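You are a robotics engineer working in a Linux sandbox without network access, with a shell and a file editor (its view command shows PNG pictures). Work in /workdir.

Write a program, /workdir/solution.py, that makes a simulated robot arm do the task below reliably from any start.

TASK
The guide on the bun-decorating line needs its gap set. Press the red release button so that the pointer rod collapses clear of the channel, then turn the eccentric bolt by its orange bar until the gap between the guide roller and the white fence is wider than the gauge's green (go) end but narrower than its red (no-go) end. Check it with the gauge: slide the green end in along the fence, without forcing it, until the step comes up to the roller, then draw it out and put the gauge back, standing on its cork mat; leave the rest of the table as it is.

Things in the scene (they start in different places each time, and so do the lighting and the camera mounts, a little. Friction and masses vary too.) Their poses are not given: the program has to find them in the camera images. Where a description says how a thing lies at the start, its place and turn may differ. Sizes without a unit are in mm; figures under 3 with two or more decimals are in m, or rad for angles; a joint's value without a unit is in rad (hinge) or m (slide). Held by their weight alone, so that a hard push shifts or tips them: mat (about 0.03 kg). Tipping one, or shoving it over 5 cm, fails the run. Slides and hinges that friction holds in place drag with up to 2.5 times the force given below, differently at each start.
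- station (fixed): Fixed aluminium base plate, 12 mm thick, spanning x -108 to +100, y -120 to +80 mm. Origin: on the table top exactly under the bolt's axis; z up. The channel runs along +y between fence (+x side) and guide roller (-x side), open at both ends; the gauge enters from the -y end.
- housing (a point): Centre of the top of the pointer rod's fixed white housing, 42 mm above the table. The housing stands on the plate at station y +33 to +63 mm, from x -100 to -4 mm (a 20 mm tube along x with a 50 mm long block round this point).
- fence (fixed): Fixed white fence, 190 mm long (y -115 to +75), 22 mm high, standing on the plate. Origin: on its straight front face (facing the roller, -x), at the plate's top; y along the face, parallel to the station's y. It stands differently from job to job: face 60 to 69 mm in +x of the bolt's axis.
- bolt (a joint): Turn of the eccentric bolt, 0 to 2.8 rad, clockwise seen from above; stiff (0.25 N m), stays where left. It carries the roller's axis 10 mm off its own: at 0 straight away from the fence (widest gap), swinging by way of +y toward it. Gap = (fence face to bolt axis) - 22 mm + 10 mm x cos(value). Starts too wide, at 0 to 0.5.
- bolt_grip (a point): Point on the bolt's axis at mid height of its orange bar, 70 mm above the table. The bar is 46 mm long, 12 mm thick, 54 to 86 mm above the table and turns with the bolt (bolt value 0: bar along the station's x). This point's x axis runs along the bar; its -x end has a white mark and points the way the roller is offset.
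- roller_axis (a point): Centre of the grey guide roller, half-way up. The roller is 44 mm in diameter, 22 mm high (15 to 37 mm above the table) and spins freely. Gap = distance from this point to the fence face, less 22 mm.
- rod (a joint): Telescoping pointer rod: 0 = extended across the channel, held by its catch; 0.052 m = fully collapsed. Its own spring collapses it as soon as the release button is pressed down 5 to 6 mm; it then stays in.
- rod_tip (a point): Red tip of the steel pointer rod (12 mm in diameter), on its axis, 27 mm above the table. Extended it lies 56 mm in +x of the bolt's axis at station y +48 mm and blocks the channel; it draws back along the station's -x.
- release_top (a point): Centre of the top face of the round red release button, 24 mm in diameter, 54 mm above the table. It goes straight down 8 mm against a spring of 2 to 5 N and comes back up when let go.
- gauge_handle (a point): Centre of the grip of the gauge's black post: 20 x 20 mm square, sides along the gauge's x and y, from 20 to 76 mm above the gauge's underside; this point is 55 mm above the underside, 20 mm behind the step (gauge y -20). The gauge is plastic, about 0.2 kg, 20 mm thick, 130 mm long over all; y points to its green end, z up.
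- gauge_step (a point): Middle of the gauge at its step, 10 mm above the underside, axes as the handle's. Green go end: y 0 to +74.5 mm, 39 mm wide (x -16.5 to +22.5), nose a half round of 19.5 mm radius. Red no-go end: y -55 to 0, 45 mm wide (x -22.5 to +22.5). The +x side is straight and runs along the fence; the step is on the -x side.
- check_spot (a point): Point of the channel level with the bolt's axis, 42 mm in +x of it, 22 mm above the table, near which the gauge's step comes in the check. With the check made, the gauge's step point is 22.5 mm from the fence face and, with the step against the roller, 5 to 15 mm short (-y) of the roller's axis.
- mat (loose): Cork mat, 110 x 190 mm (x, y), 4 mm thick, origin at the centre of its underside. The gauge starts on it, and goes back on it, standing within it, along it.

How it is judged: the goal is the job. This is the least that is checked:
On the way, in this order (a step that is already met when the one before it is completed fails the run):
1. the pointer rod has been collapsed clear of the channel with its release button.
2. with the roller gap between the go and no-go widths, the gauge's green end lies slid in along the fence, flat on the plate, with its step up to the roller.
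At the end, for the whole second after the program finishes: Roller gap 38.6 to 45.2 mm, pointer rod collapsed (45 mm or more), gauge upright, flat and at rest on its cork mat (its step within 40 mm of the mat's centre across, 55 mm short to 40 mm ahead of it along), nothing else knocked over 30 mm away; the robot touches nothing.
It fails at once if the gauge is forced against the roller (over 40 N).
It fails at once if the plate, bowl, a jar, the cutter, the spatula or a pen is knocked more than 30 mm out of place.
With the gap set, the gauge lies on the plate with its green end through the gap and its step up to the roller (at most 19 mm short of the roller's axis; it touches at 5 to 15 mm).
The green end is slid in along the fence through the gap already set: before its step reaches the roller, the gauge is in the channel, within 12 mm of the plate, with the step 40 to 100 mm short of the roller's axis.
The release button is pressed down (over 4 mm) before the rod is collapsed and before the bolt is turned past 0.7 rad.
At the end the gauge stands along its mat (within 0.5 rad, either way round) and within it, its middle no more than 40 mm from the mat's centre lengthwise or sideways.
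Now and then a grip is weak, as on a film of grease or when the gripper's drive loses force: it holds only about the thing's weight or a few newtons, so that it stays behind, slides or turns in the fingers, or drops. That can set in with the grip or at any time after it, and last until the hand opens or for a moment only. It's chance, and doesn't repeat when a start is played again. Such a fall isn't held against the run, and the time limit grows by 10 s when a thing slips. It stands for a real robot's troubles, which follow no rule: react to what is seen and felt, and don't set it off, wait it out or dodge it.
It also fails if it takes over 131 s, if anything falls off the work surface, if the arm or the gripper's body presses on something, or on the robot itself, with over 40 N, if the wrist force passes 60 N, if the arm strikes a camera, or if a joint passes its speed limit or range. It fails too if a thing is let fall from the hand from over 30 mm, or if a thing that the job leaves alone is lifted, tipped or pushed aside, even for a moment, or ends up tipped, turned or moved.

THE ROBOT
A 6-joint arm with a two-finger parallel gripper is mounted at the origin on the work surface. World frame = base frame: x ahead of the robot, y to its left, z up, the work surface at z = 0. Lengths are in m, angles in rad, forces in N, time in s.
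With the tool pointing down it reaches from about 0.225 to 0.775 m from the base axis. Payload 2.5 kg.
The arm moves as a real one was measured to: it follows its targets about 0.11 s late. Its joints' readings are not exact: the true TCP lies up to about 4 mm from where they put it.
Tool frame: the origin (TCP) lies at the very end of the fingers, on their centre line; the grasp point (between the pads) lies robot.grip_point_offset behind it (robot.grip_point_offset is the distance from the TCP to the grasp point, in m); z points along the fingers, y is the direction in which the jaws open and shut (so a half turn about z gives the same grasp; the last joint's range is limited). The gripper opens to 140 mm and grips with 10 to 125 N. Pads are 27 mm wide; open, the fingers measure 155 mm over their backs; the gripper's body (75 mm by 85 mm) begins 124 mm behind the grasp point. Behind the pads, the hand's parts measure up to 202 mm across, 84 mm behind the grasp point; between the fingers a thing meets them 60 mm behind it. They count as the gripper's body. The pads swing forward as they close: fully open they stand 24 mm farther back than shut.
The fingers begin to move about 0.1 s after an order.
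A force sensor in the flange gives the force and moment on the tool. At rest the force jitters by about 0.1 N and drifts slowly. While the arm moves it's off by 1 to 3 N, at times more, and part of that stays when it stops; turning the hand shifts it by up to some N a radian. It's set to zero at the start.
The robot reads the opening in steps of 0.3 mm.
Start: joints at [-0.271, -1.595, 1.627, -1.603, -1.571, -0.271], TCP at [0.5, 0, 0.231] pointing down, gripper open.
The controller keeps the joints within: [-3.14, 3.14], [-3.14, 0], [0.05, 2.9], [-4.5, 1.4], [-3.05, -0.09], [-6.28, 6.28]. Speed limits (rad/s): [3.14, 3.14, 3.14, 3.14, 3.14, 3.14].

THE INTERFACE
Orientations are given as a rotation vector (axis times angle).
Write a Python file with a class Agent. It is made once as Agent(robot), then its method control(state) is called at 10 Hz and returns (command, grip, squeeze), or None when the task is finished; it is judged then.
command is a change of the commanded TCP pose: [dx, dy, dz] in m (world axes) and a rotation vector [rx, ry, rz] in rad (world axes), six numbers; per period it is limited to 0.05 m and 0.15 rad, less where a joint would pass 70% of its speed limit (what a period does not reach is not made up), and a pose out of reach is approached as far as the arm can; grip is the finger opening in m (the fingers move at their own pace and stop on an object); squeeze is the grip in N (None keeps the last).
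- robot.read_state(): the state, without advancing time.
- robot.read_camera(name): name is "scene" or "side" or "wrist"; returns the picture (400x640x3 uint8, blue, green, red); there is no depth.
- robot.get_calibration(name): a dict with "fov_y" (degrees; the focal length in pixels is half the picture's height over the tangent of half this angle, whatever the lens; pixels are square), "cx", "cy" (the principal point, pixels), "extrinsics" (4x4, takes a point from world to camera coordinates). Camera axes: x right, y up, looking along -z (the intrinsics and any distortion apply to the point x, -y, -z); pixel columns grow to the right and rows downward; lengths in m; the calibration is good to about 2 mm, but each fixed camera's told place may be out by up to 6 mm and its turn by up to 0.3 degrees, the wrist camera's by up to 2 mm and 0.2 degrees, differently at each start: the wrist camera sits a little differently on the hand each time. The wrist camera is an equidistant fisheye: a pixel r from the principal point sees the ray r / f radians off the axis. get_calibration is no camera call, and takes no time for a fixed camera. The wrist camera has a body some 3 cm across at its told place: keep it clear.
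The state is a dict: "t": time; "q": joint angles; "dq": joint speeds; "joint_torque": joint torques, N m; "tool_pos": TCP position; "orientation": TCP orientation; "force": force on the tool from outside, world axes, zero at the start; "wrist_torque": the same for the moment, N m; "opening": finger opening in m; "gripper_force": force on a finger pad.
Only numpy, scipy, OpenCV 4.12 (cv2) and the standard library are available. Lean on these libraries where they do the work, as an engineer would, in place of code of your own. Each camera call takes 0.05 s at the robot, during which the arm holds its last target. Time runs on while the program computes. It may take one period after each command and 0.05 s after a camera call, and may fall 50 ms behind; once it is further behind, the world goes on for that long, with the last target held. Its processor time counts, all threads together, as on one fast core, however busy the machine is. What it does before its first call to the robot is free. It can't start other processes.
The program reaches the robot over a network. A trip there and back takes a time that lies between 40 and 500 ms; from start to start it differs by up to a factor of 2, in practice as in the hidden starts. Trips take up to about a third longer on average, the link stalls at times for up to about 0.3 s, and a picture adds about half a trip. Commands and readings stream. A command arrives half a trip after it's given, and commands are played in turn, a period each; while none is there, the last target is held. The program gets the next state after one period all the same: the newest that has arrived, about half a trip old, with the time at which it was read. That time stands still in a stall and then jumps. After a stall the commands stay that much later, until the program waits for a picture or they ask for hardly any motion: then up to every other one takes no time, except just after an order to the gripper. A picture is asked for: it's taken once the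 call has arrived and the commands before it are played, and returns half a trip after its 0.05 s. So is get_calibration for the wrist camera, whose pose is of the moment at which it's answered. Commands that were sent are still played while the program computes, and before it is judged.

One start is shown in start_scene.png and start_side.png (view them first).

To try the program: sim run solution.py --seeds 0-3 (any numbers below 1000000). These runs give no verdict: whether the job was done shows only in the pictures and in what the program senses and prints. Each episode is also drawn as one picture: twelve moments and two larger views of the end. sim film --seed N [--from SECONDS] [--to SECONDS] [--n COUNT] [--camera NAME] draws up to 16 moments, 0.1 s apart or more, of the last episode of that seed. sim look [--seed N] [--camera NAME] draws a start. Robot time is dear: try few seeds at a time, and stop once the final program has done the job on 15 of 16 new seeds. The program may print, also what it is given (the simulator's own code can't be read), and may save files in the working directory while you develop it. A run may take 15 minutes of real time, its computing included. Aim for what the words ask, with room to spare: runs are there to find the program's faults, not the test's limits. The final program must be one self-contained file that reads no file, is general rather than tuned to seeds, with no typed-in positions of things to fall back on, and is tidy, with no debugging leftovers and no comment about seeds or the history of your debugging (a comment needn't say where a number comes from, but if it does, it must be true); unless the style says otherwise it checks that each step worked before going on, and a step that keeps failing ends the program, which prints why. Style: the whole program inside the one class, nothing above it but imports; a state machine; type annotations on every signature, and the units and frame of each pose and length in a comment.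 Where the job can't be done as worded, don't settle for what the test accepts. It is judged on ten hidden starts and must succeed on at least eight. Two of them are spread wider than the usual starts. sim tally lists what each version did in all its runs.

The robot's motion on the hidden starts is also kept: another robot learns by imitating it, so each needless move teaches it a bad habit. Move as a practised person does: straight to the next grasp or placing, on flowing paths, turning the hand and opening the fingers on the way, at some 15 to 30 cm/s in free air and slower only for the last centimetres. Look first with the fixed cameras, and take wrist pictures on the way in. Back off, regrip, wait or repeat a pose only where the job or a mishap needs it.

View /workdir/start_scene.png

View /workdir/start_side.png

```bash
cd /workdir; ls -la; sim --help; sim run --help; sim look --help; sim film --help; nproc; python3 -V
```

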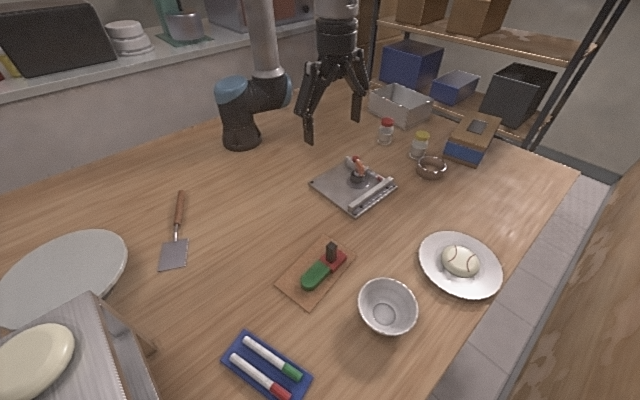

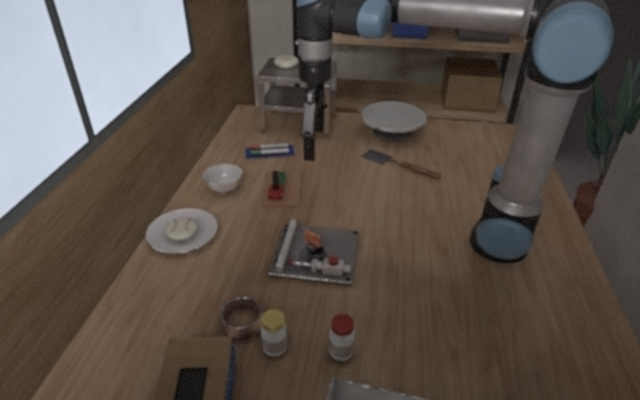

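```text
total 700
drwxr-xr-x  3 agent agent   4096 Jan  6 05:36 .
drwxr-xr-x 23 root  root    4096 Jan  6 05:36 ..
drwxr-xr-x  2 agent agent   4096 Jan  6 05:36 pics
-rw-r--r--  1 agent agent 373352 Jan  1  1970 start_scene.png
-rw-r--r--  1 agent agent 323965 Jan  1  1970 start_side.png
usage: sim [-h] {run,look,film,tally} ...

positional arguments:
  {run,look,film,tally}

options:
  -h, --help            show this help message and exit
usage: sim run [-h] [--seeds SEEDS] [--film] program

positional arguments:
  program

options:
  -h, --help     show this help message and exit
  --seeds SEEDS
  --film
usage: sim look [-h] [--seed SEED] [--camera CAMERA]

options:
  -h, --help       show this help message and exit
  --seed SEED
  --camera CAMERA
usage: sim film [-h] [--seed SEED] [--from START] [--to STOP] [--n N]
                [--camera CAMERA]

options:
  -h, --help       show this help message and exit
  --seed SEED
  --from START
  --to STOP
  --n N
  --camera CAMERA
4
Python 3.13.15
```

```bash
cd /workdir; sim look --seed 1; sim look --seed 1 --camera wrist; sim look --seed 2 --camera side; ls -la pics; sim tally
```

```text
picture: /workdir/pics/look_1.png
picture: /workdir/pics/look_2.png
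picture: /workdir/pics/look_3.png
total 1012
drwxr-xr-x 2 agent agent   4096 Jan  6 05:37 .
drwxr-xr-x 3 agent agent   4096 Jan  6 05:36 ..
-rw-r--r-- 1 agent agent 375762 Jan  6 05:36 look_1.png
-rw-r--r-- 1 agent agent 342115 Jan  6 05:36 look_2.png
-rw-r--r-- 1 agent agent 304128 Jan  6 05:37 look_3.png
no runs yet
```

View /workdir/pics/look_1.png

View /workdir/pics/look_2.png

View /workdir/pics/look_3.png

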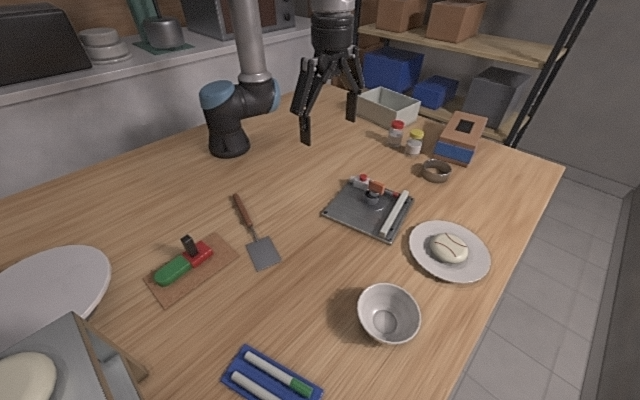

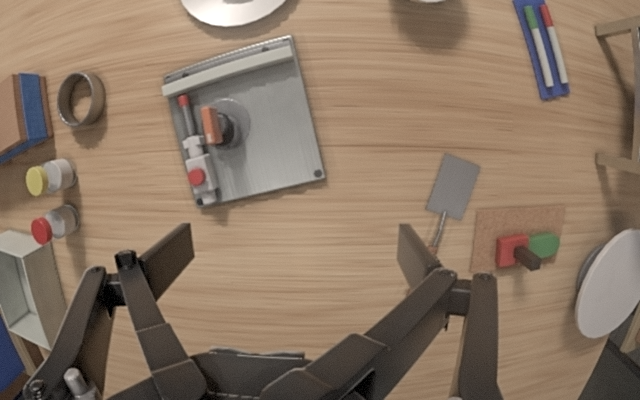

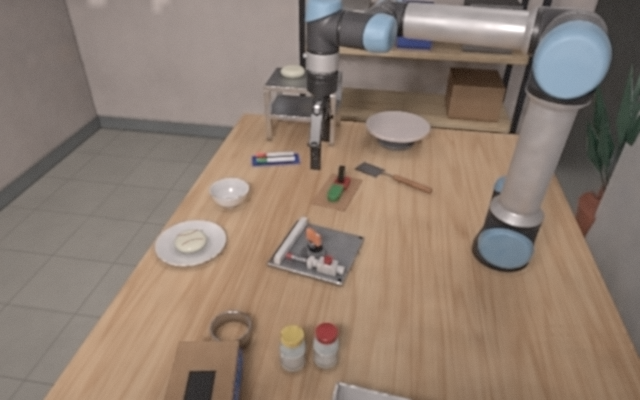

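```bash
cd /workdir; mkdir -p data; cat > probe.py <<'E'
import numpy as np, cv2, pickle, time, os
class Agent:
    def __init__(s, robot):
        s.r=robot
        print([a for a in dir(robot) if not a.startswith('_')], robot.grip_point_offset)
    def control(s, st):
        d={'st':st}
        for n in ('scene','side','wrist'):
            d[n]=s.r.read_camera(n); d[n+'_c']=s.r.get_calibration(n)
            print(n, s.r.read_state()['t'])
        k=len([f for f in os.listdir('/workdir/data') if f.startswith('start')])
        import hashlib
        h=hashlib.md5(d['scene'].tobytes()).hexdigest()[:6]
        pickle.dump(d,open(f'/workdir/data/start_{h}.pkl','wb'))
        print(h)
        print(st); print({n:d[n+'_c'] for n in ('scene','side','wrist')})
        return None
E
time sim run probe.py --seeds 0-1; ls data
```

```text
seed 0: ran (3.83 s)
  peaks (forces smoothed over 0.04 s; joint_speed as a share of its limit): {'wrist_N': 0.03, 'joint_speed': 0.0}
  printed:
    ['IKError', 'get_calibration', 'grip_point_offset', 'read_camera', 'read_state'] 0.0188
    scene 0.5
    side 1.2417
    wrist 2.3417
    88c59b
    {'t': 0.0, 'q': array([-0.271308, -1.5945  ,  1.6272  , -1.6035  , -1.5708  , -0.271308]), 'dq': array([ 4.67997316e-04, -1.13256844e-05, -6.74990869e-04, -2.07197126e-04,
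           -2.12822698e-04, -2.52362825e-04]), 'joint_torque': array([ 6.54005061e-03, -2.23432803e+01, -2.37262453e+01, -2.65813093e+00,
           -1.57692414e-03,  2.62570174e-03]), 'tool_pos': array([5.00008455e-01, 5.82145161e-07, 2.31198861e-01]), 'orientation': array([ 3.14158813e+00, -1.05985830e-11,  4.01252228e-06]), 'force': array([0., 0., 0.]), 'wrist_torque': array([-4.73592192e-05, -6.66359344e-04,  4.03087697e-04]), 'gripper_force': 0.0, 'opening': 0.140007}
    {'scene': {'fov_y': 71.78319824136373, 'cx': 320.1349860690735, 'cy': 199.67466301691314, 'extrinsics': array([[ 0.70037654,  0.7137707 ,  0.00202225, -0.3250013 ],
           [-0.51088809,  0.49931852,  0.69976737,  0.22641491],
           [ 0.49846371, -0.49113379,  0.71436793, -1.05901542],
           [ 0.        ,  0.        ,  0.        ,  1.        ]])}, 'side': {'fov_y': 45.78681618682001, 'cx': 316.04499846767243, 'cy': 200.9802491291941, 'extrinsics': array([[-0.98633504, -0.16391025,  0.01663162,  0.495652  ],
           [ 0.10637669, -0.55651567,  0.82399897, -0.1349929 ],
           [-0.12580612,  0.81450828,  0.56634714, -1.2620206 ],
           [ 0.        ,  0.        ,  0.        ,  1.        ]])}, 'wrist': {'fov_y': 63.07921301987034, 'cx': 325.1789557615413, 'cy': 195.79163198803087, 'extrinsics': array([[ 7.55825104e-04, -9.99999710e-01,  9.81555397e-05,
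            -2.07230060e-02],
           [ 9.71776260e-01,  7.11337878e-04, -2.35903359e-01,
            -4.54954017e-01],
           [ 2.35903221e-01,  2.73686904e-04,  9.71776515e-01,
            -5.78576821e-01],
           [ 0.00000000e+00,  0.00000000e+00,  0.00000000e+00,
             1.00000000e+00]])}}
seed 1: ran (3.34 s)
  peaks (forces smoothed over 0.04 s; joint_speed as a share of its limit): {'wrist_N': 0.03, 'joint_speed': 0.0}
  printed:
    ['IKError', 'get_calibration', 'grip_point_offset', 'read_camera', 'read_state'] 0.0188
    scene 0.375
    side 0.9583
    wrist 1.8667
    3d3dbd
    {'t': 0.0, 'q': array([-0.271296, -1.5945  ,  1.6272  , -1.6035  , -1.5708  , -0.271296]), 'dq': array([ 5.73547587e-05,  2.78148679e-04, -5.87407891e-04,  1.52322804e-05,
            9.29867358e-04,  2.65773780e-04]), 'joint_torque': array([ 7.96454823e-03, -2.23518942e+01, -2.37229941e+01, -2.65715539e+00,
            5.68199869e-03,  6.11533132e-03]), 'tool_pos': array([5.00008455e-01, 6.58224662e-06, 2.31198861e-01]), 'orientation': array([ 3.14158813e+00, -1.05986034e-11,  4.01260754e-06]), 'force': array([0., 0., 0.]), 'wrist_torque': array([0.00772348, 0.00514869, 0.00291029]), 'gripper_force': 0.0, 'opening': 0.140007}
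    {'scene': {'fov_y': 71.78319824136373, 'cx': 320.1349860690735, 'cy': 199.67466301691314, 'extrinsics': array([[ 0.72258965,  0.6912352 ,  0.00762193, -0.34367083],
           [-0.47034938,  0.48354454,  0.73821144,  0.20174879],
           [ 0.50659219, -0.53700892,  0.67452633, -1.04767649],
           [ 0.        ,  0.        ,  0.        ,  1.        ]])}, 'side': {'fov_y': 45.78681618682001, 'cx': 316.04499846767243, 'cy': 200.9802491291941, 'extrinsics': array([[-0.99046973, -0.13652926, -0.01815123,  0.49899506],
           [ 0.0633203 , -0.56842209,  0.82029682, -0.10847721],
           [-0.12231208,  0.81132983,  0.57164995, -1.28419453],
           [ 0.        ,  0.        ,  0.        ,  1.        ]])}, 'wrist': {'fov_y': 63.07921301987034, 'cx': 325.1789557615413, 'cy': 195.79163198803087, 'extrinsics': array([[ 7.55994657e-04, -9.99999709e-01,  9.80893828e-05,
            -2.07227544e-02],
           [ 9.71776263e-01,  7.11518256e-04, -2.35903344e-01,
            -4.54953813e-01],
           [ 2.35903206e-01,  2.73662602e-04,  9.71776519e-01,
            -5.78577842e-01],
           [ 0.00000000e+00,  0.00000000e+00,  0.00000000e+00,
             1.00000000e+00]])}}
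2 run
start_3d3dbd.pkl
start_88c59b.pkl

real	0m8.363s
user	0m0.034s
sys	0m0.015s
```

```bash
cd /workdir; rm data/*; cat > probe.py <<'E'
import numpy as np, cv2, pickle, time, os
class Agent:
    def __init__(s, robot):
        s.r=robot
    def control(s, st):
        d={'st':st}
        for n in ('scene','side','wrist'):
            d[n]=s.r.read_camera(n); d[n+'_c']=s.r.get_calibration(n)
        import hashlib
        h=hashlib.md5(d['scene'].tobytes()).hexdigest()[:6]
        pickle.dump(d,open(f'/workdir/data/tmp_{h}.pkl','wb'))
        print('FILE',h, s.r.read_state()['t'])
        return None
E
sim run probe.py --seeds 0-11 > out.txt; python3 - <<'E'
import re,os
t=open('/workdir/out.txt').read()
for s,h,tt in re.findall(r'seed (\d+):.*?FILE (\w+) (\S+)',t,re.S):
    os.rename(f'/workdir/data/tmp_{h}.pkl',f'/workdir/data/start_{s}.pkl'); print(s,tt)
import pickle,cv2,numpy as np
for n in ('wrist','scene'):
    ims=[pickle.load(open(f'/workdir/data/start_{s}.pkl','rb'))[n] for s in range(12)]
    cv2.imwrite(f'/workdir/m_{n}.png',np.vstack([np.hstack(ims[i*3:i*3+3]) for i in range(4)]))
E
```

View /workdir/m_wrist.png

View /workdir/m_scene.png

```text
0 2.3417
1 1.8667
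2 1.4917
3 1.625
4 1.675
5 1.45
6 1.5333
7 1.4167
8 2.0667
9 2.1917
10 2.3167
11 1.5167
```

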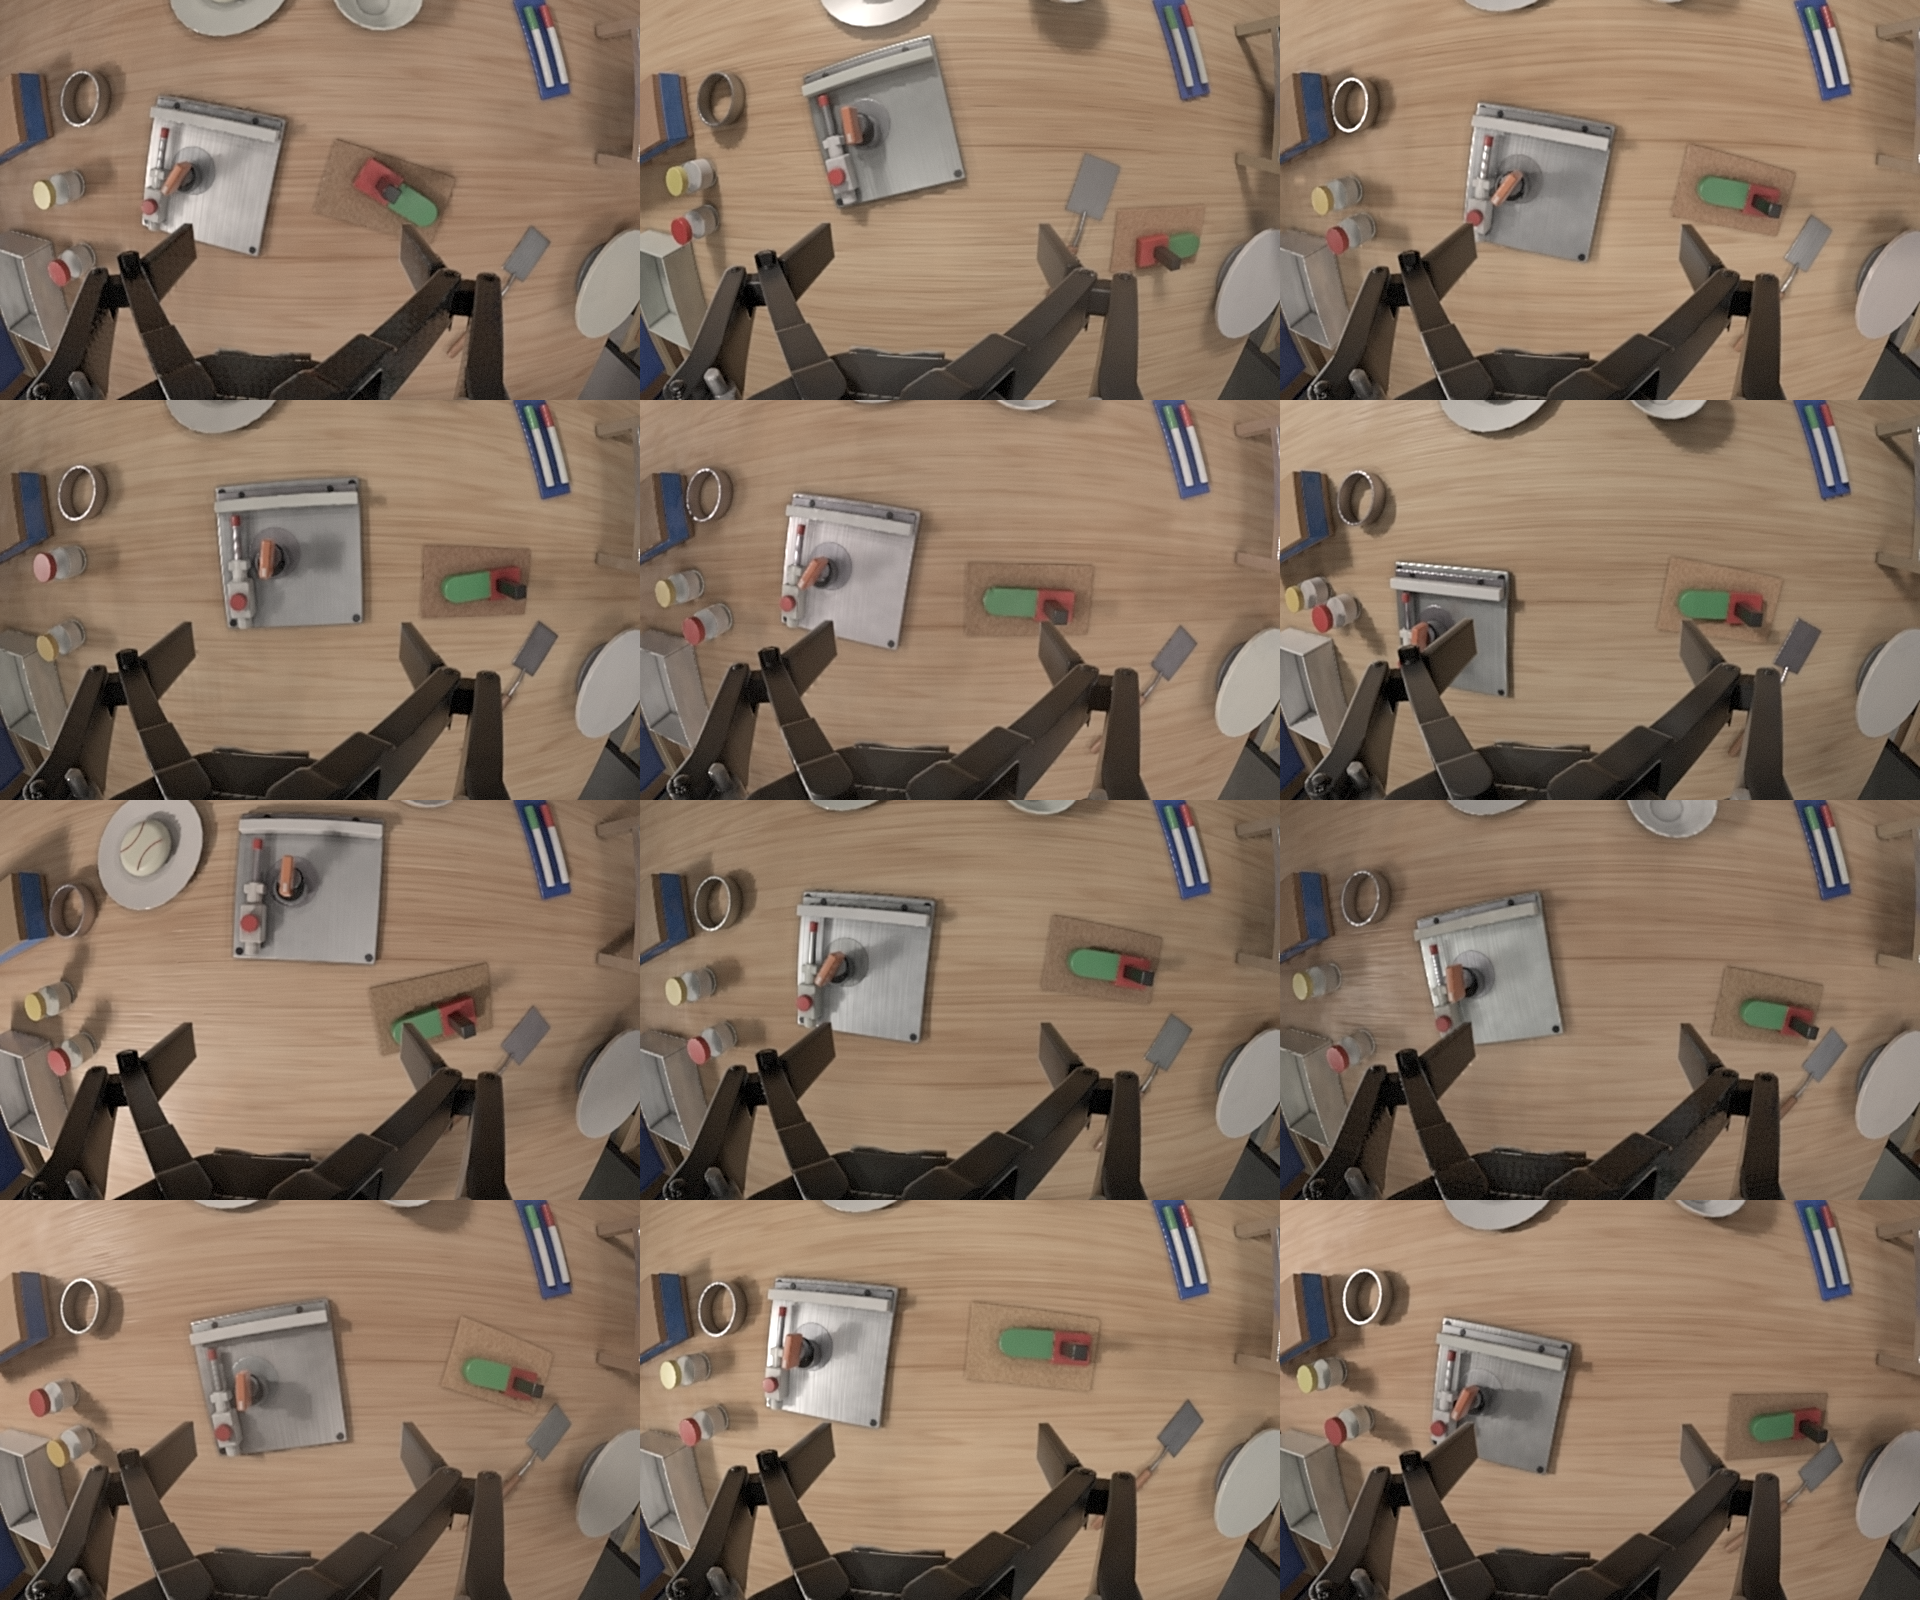

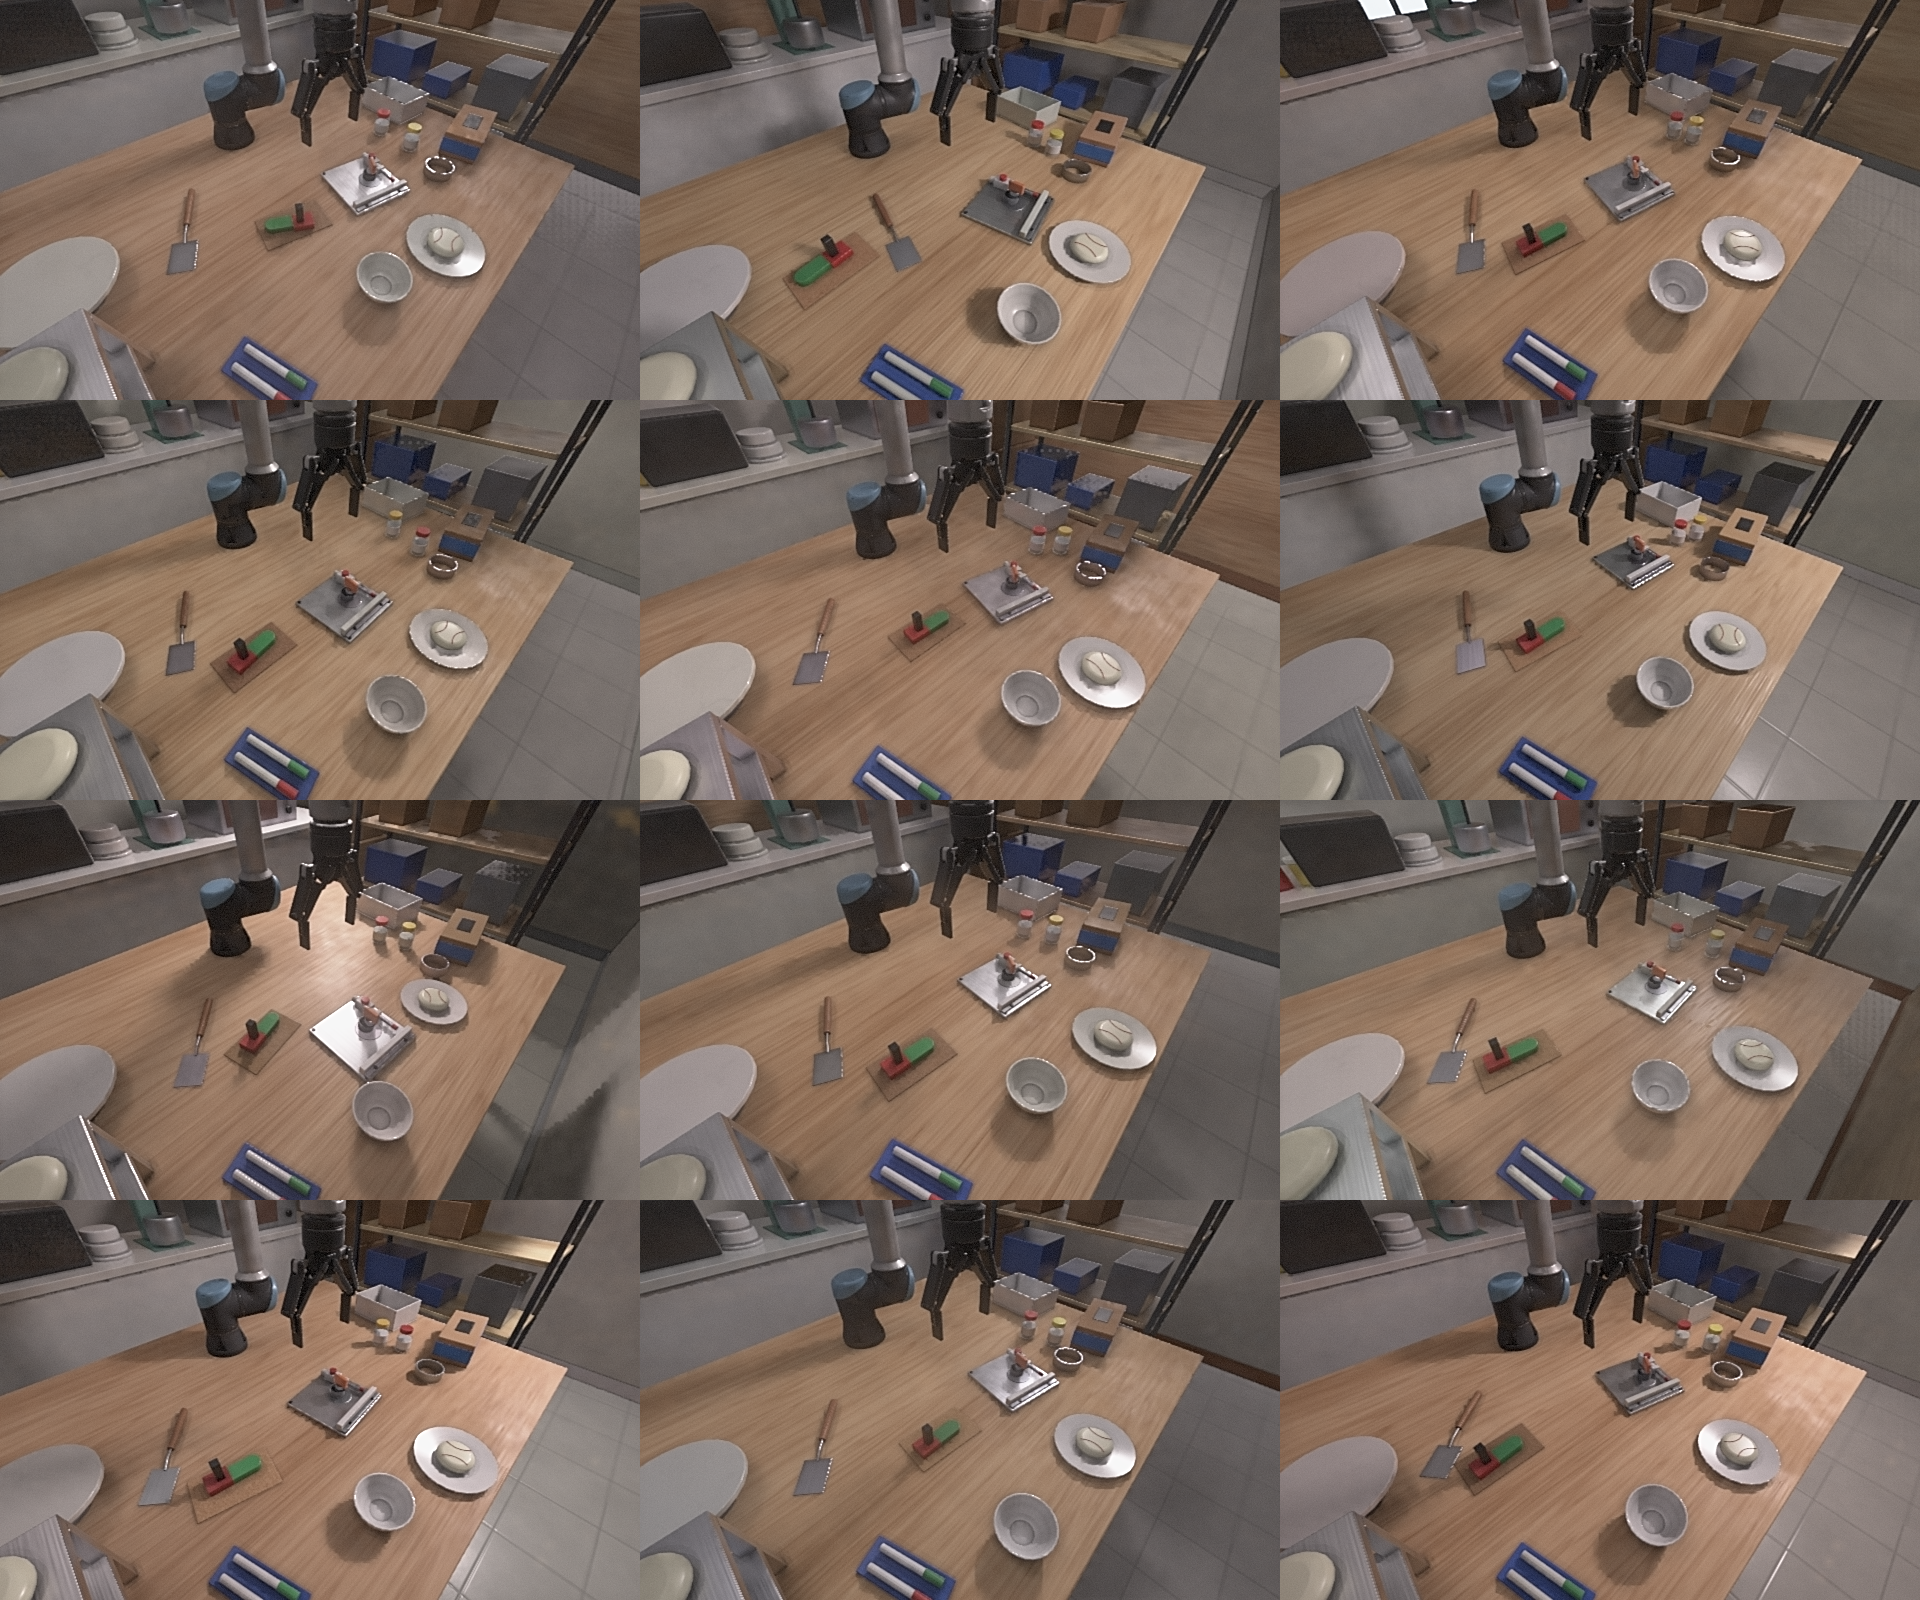

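```bash
cd /workdir; cat > lib.py <<'E'
import numpy as np, cv2, pickle
from scipy.spatial.transform import Rotation as R
def proj(c,P,fish):
    E=c['extrinsics']; q=P@E[:3,:3].T+E[:3,3]
    x,y,z=q[...,0],-q[...,1],-q[...,2]
    f=200/np.tan(np.radians(c['fov_y'])/2)
    if fish:
        r=np.hypot(x,y)+1e-12; k=f*np.arctan2(r,z)/r
    else: k=f/z
    return np.stack([c['cx']+k*x,c['cy']+k*y],-1)
def ortho(im,c,fish,z,x0=.25,x1=.85,y0=-.5,y1=.45,res=.0015):
    X,Y=np.meshgrid(np.arange(x1,x0,-res),np.arange(y1,y0,-res),indexing='ij')
    uv=proj(c,np.stack([X,Y,np.full_like(X,z)],-1),fish).astype(np.float32)
    return cv2.remap(im,uv[...,0],uv[...,1],cv2.INTER_CUBIC)
def load(s): return pickle.load(open(f'/workdir/data/start_{s}.pkl','rb'))
E
python3 - <<'E'
from lib import *
rows=[]
for s in (0,1,5,6):
    d=load(s)
    rows.append(np.hstack([ortho(d[n],d[n+'_c'],n=='wrist',.012) for n in ('scene','side','wrist')]))
cv2.imwrite('m.png',np.vstack(rows))
E
```

View /workdir/m.png

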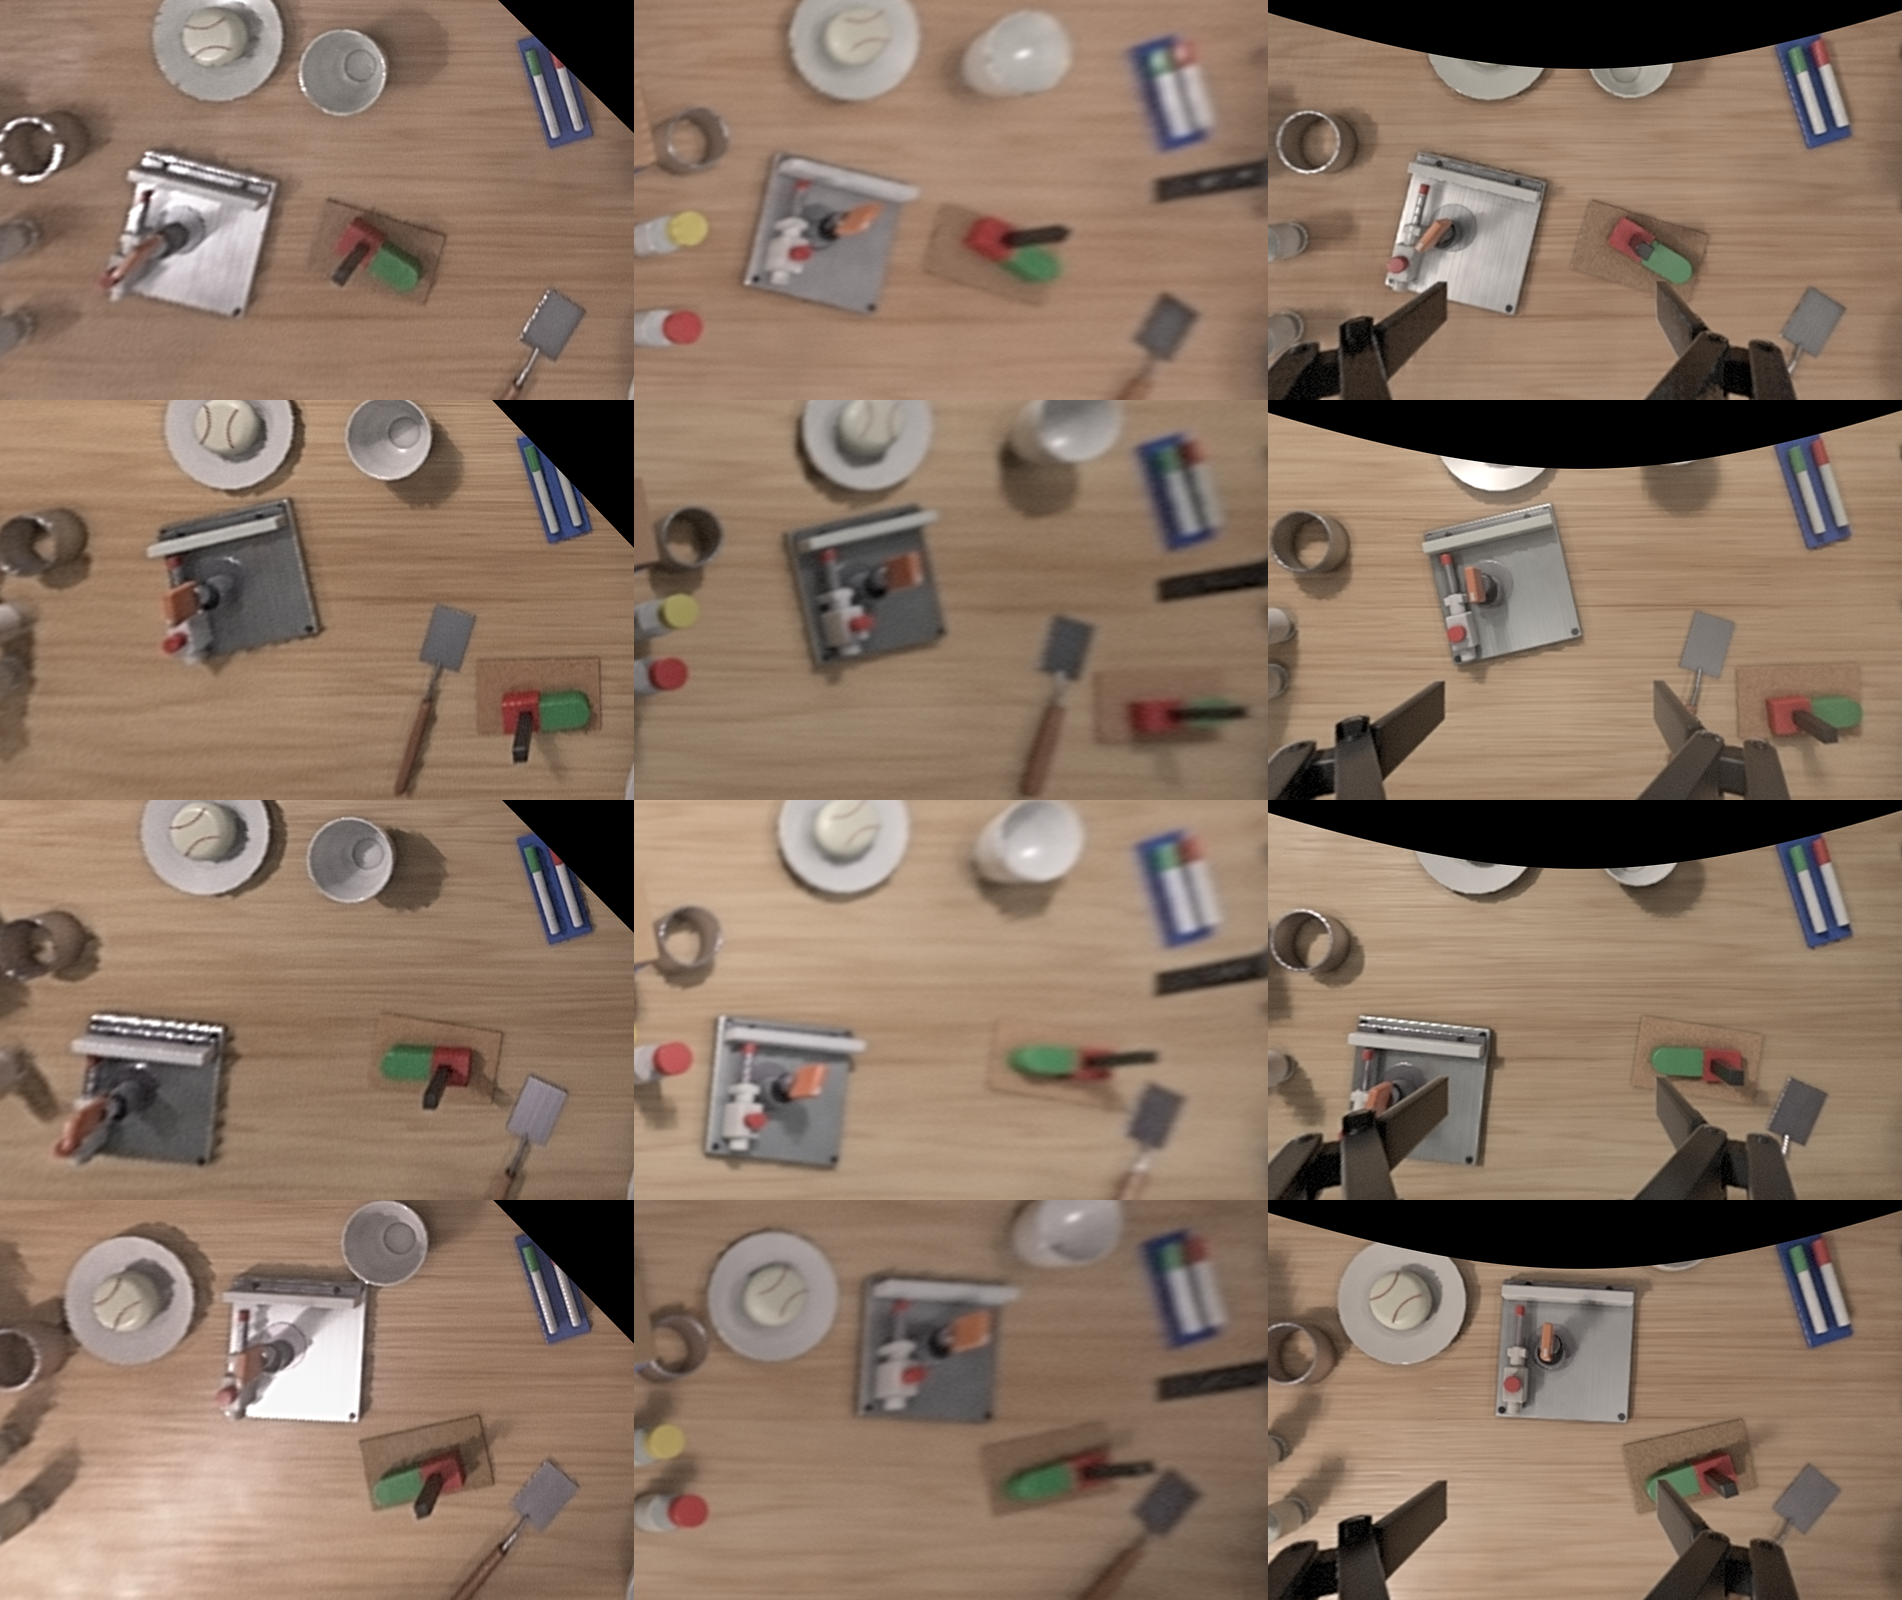

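```bash
cd /workdir; cat > coarse.py <<'E'
from lib import *
import time
def feats(im):
    f=cv2.GaussianBlur(im,(0,0),0.7).astype(np.float32)+4
    b,g,r=cv2.split(f)
    ramp=lambda v,a,c: np.clip((v-a)/(c-a),0,1)
    lrg=np.log(r/g); lgb=np.log(g/b)
    return dict(grey=ramp(np.hypot(lrg,lgb),.28,.14), red=ramp(lrg-np.maximum(lgb,0),.2,.5),
      green=ramp(-lrg,0.05,.3), orange=ramp(lrg,.33,.5)*ramp(lgb,.12,.25))
if __name__=='__main__':
  rows=[]
  for s in (0,1,5,6,8,11):
    d=load(s); row=[]
    for n in ('scene','side'):
        F=feats(d[n])
        v=np.dstack([F['grey']*.6,F['green']+F['orange']*.6,F['red']+F['orange']])
        row+= [d[n][90:330,130:510],(np.clip(v,0,1)*255).astype(np.uint8)[90:330,130:510]]
    rows.append(np.hstack(row))
  cv2.imwrite('m.png',np.vstack(rows))
E
python3 coarse.py
```

View /workdir/m.png

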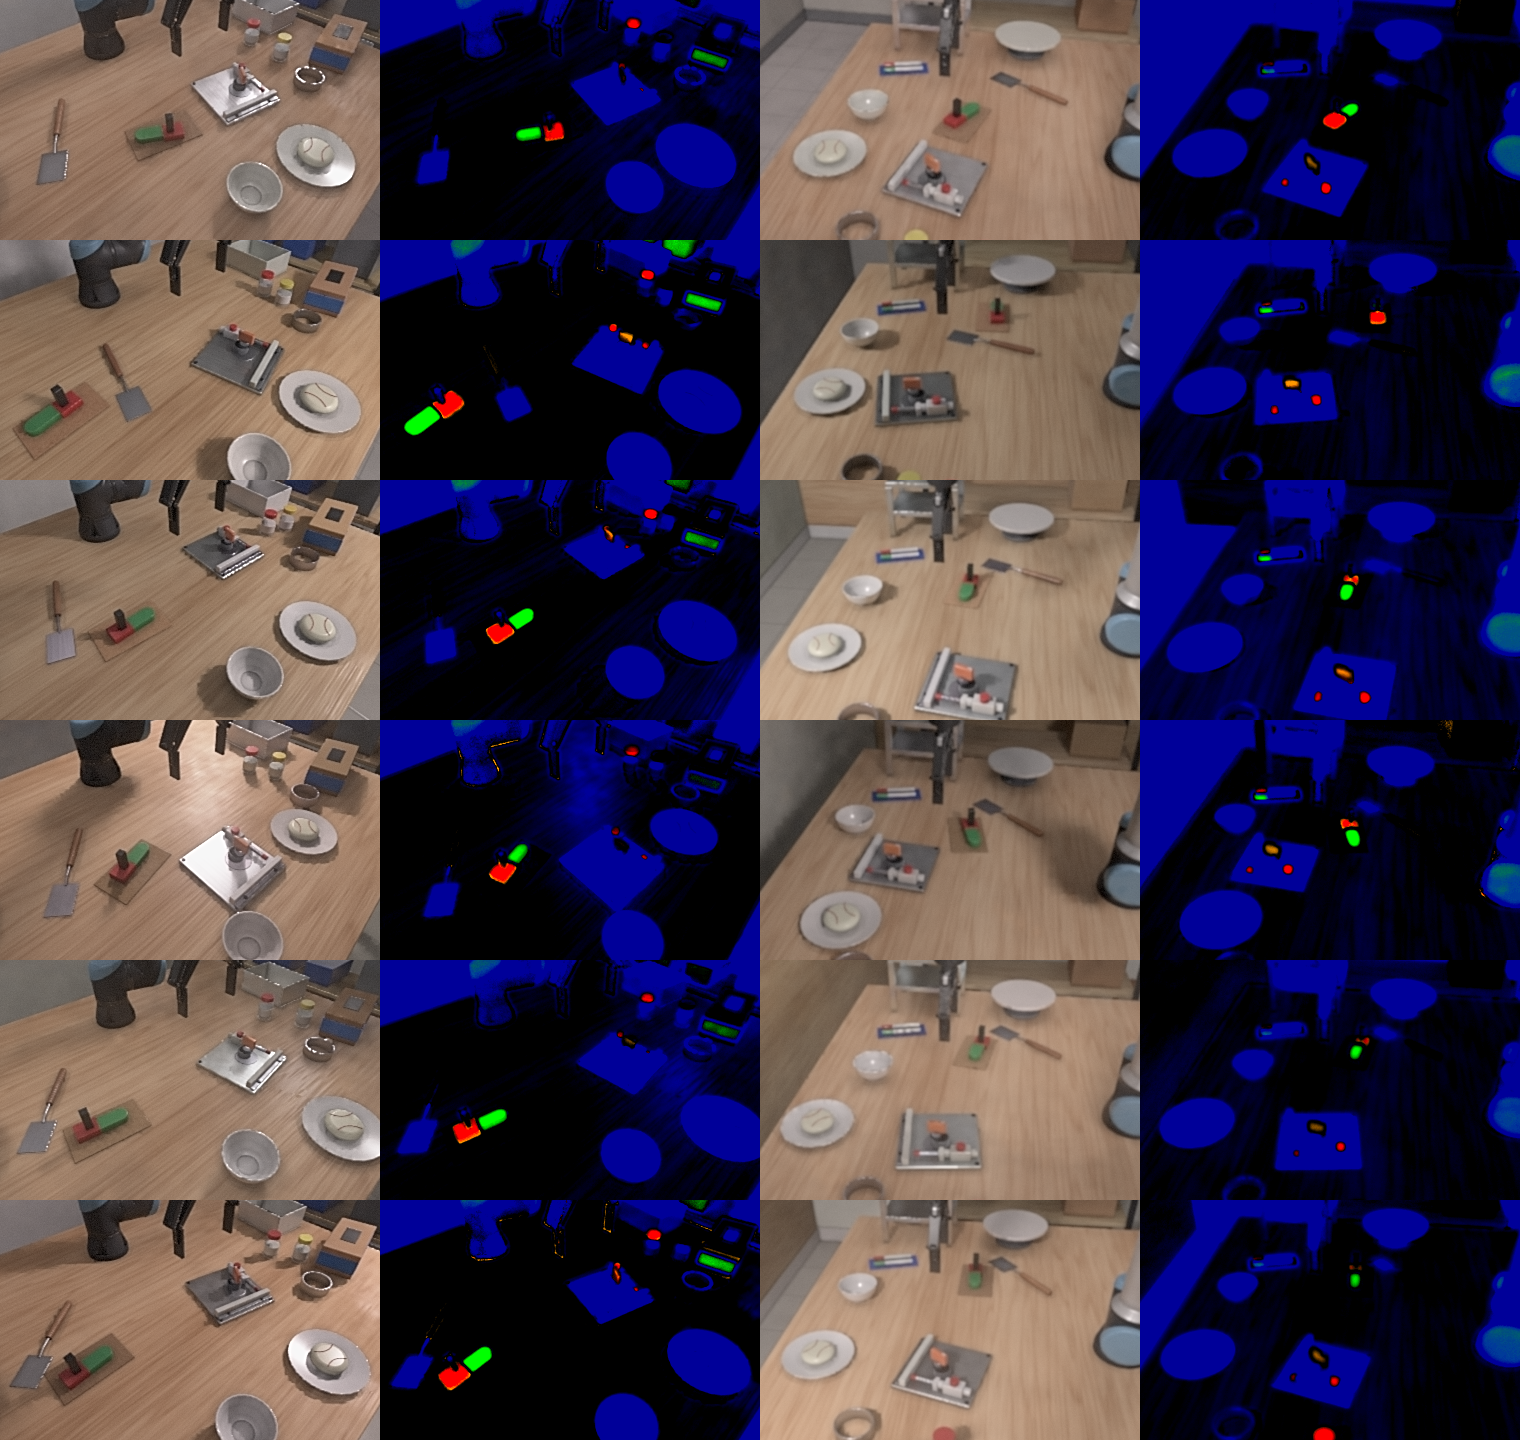

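```bash
cd /workdir; cat > probe2.py <<'E'
import numpy as np, cv2, pickle, hashlib
from scipy.spatial.transform import Rotation as R
def proj(c,P,fish):
    E=c['extrinsics']; q=P@E[:3,:3].T+E[:3,3]
    x,y,z=q[...,0],-q[...,1],-q[...,2]
    f=200/np.tan(np.radians(c['fov_y'])/2)
    if fish:
        r=np.hypot(x,y)+1e-12; k=f*np.arctan2(r,z)/r
    else: k=f/z
    return np.stack([c['cx']+k*x,c['cy']+k*y],-1)
def feats(im):
    f=cv2.GaussianBlur(im,(0,0),0.7).astype(np.float32)+4
    b,g,r=cv2.split(f)
    ramp=lambda v,a,c: np.clip((v-a)/(c-a),0,1)
    lrg=np.log(r/g); lgb=np.log(g/b)
    return dict(grey=ramp(np.hypot(lrg,lgb),.28,.14), red=ramp(lrg-np.maximum(lgb,0),.15,.4),
      green=ramp(np.minimum(-lrg,lgb),0.05,.25), orange=ramp(lrg,.25,.45)*ramp(lgb,.08,.2))
RES=.004
X,Y=np.meshgrid(np.arange(.15,.9,RES),np.arange(-.55,.55,RES),indexing='ij')
def top(views,key,z):
    out=0
    for F,c in views:
        uv=proj(c,np.stack([X,Y,np.full_like(X,z)],-1),False).astype(np.float32)
        out=out+cv2.remap(F[key],uv[...,0],uv[...,1],cv2.INTER_LINEAR)
    return out/len(views)
def search(terms):
    best=(-9,)
    u,v=np.meshgrid(np.arange(-45,46)*RES,np.arange(-45,46)*RES,indexing='ij')
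    for a in np.arange(-np.pi,np.pi,np.pi/36):
        x=np.cos(a)*u+np.sin(a)*v; y=-np.sin(a)*u+np.cos(a)*v
        S=0
        for m,boxes in terms:
            K=np.zeros(u.shape,np.float32)
            for (x0,x1,y0,y1),w in boxes:
                k=(x>=x0)&(x<=x1)&(y>=y0)&(y<=y1); K[k]+=w/k.sum()
            S=S+cv2.filter2D(m,-1,K,borderType=cv2.BORDER_CONSTANT)
        i=np.unravel_index(S.argmax(),S.shape)
        if S[i]>best[0]: best=(S[i],X[i],Y[i],a)
    return best
def coarse(d):
    V=[(feats(d[n]),d[n+'_c']) for n in ('scene','side')]
    st=search([(top(V,'grey',.01),[((-.108,.1,-.12,.08),3.),((-.128,.12,-.14,.1),-3.)]),
       (top(V,'red',.054),[((-.07,-.05,.04,.056),.5)]),(top(V,'orange',.07),[((-.008,.008,-.008,.008),.5)])])
    g=search([(top(V[:1],'green',.02),[((-.0165,.0225,0,.07),1.5),((-.03,.035,-.012,.087),-1)]),(top(V[:1],'red',.02),[((-.0225,.0225,-.055,0),1.5),((-.035,.035,-.067,.012),-1)])])
    return st,g
class Agent:
    def __init__(s, robot):
        s.r=robot; s.g=None; s.log=[]; s.pics=[]
    def control(s, st):
        s.st=st; s.log.append(st)
        if s.g is None: s.g=s.run()
        return next(s.g,None)
    def move(s,p,yaw,grip,v=.2):
        a=s.p.copy(); b=np.array([*p,yaw]); T=max(.6,1.6*np.linalg.norm(b[:3]-a[:3])/v,1.6*abs(b[3]-a[3])/1.2); n=int(T*10)+1
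        for i in range(1,n+1):
            u=i/n; q=a+(b-a)*u*u*(3-2*u); d=q-s.p; s.p=q
            yield [d[0],d[1],d[2],0,0,d[3]],grip,s.sq
    def hold(s,n,grip):
        for i in range(n): yield [0]*6,grip,s.sq
    def pic(s,tag):
        im=s.r.read_camera('wrist'); st=s.r.read_state(); c=s.r.get_calibration('wrist')
        s.pics.append((tag,im,st,c,s.p.copy()))
    def run(s):
        s.sq=40
        d={}
        for n in ('scene','side'):
            d[n]=s.r.read_camera(n); d[n+'_c']=s.r.get_calibration(n)
        s.p=np.array([*s.st['tool_pos'],0.])
        s.pic('start')
        st,g=coarse(d); print(st,g,s.r.read_state()['t'])
        W=lambda o,x,y,z:(o[1]+np.cos(o[3])*x-np.sin(o[3])*y,o[2]+np.sin(o[3])*x+np.cos(o[3])*y,z)
        yield from s.move(W(st,-.062,.048,.11),st[3],0); yield from s.hold(3,0); s.pic('button')
        yield from s.move(W(st,0,0,.115),st[3],.05); yield from s.hold(3,.05); s.pic('bar')
        yield from s.move(W(st,0,0,.115),st[3]-1.57,.05); yield from s.hold(3,.05); s.pic('bar90')
        a=(g[3]+np.pi/2)%np.pi-np.pi/2
        yield from s.move(W(g,0,-.02,.115),a,.06); yield from s.hold(3,.06); s.pic('gauge')
        h=hashlib.md5(d['scene'].tobytes()).hexdigest()[:6]
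        pickle.dump(dict(d=d,pics=s.pics,log=s.log,st=st,g=g),open(f'/workdir/data/tmp_{h}.pkl','wb')); print('FILE',h)
E
python3 - <<'E'
from lib import load
import probe2,time,numpy as np
for s in range(12):
    t=time.time(); a,b=probe2.coarse(load(s)); print(s,np.round(a,3),np.round(b,3),round(time.time()-t,2))
E
```

```text
0 [ 1.094  0.51   0.178 -0.262] [ 1.606  0.478 -0.118  2.531] 1.44
1 [1.529 0.578 0.118 0.262] [ 1.703  0.398 -0.358 -3.142] 1.48
2 [ 1.143  0.506  0.11  -0.175] [ 1.769  0.478 -0.226 -0.087] 1.49
3 [1.395 0.538 0.05  0.087] [ 1.701  0.494 -0.266  0.175] 1.26
4 [ 1.191  0.518  0.182 -0.175] [ 1.551  0.458 -0.122  0.087] 1.43
5 [ 1.226  0.422  0.25  -0.087] [ 1.696  0.462 -0.202  0.087] 1.64
6 [ 1.046  0.634  0.022 -0.087] [ 1.553  0.438 -0.19   0.349] 1.65
7 [ 1.131  0.526  0.154 -0.175] [ 1.698  0.514 -0.242 -0.087] 1.51
8 [1.014 0.506 0.17  0.175] [ 1.701  0.45  -0.302 -0.087] 1.36
9 [1.259 0.494 0.09  0.175] [ 1.765  0.498 -0.294 -0.087] 1.32
10 [ 0.97   0.55   0.214 -0.175] [ 1.298  0.546 -0.142 -0.087] 1.55
11 [ 1.254  0.482  0.162 -0.262] [ 1.731  0.43  -0.322  0.175] 1.55
```

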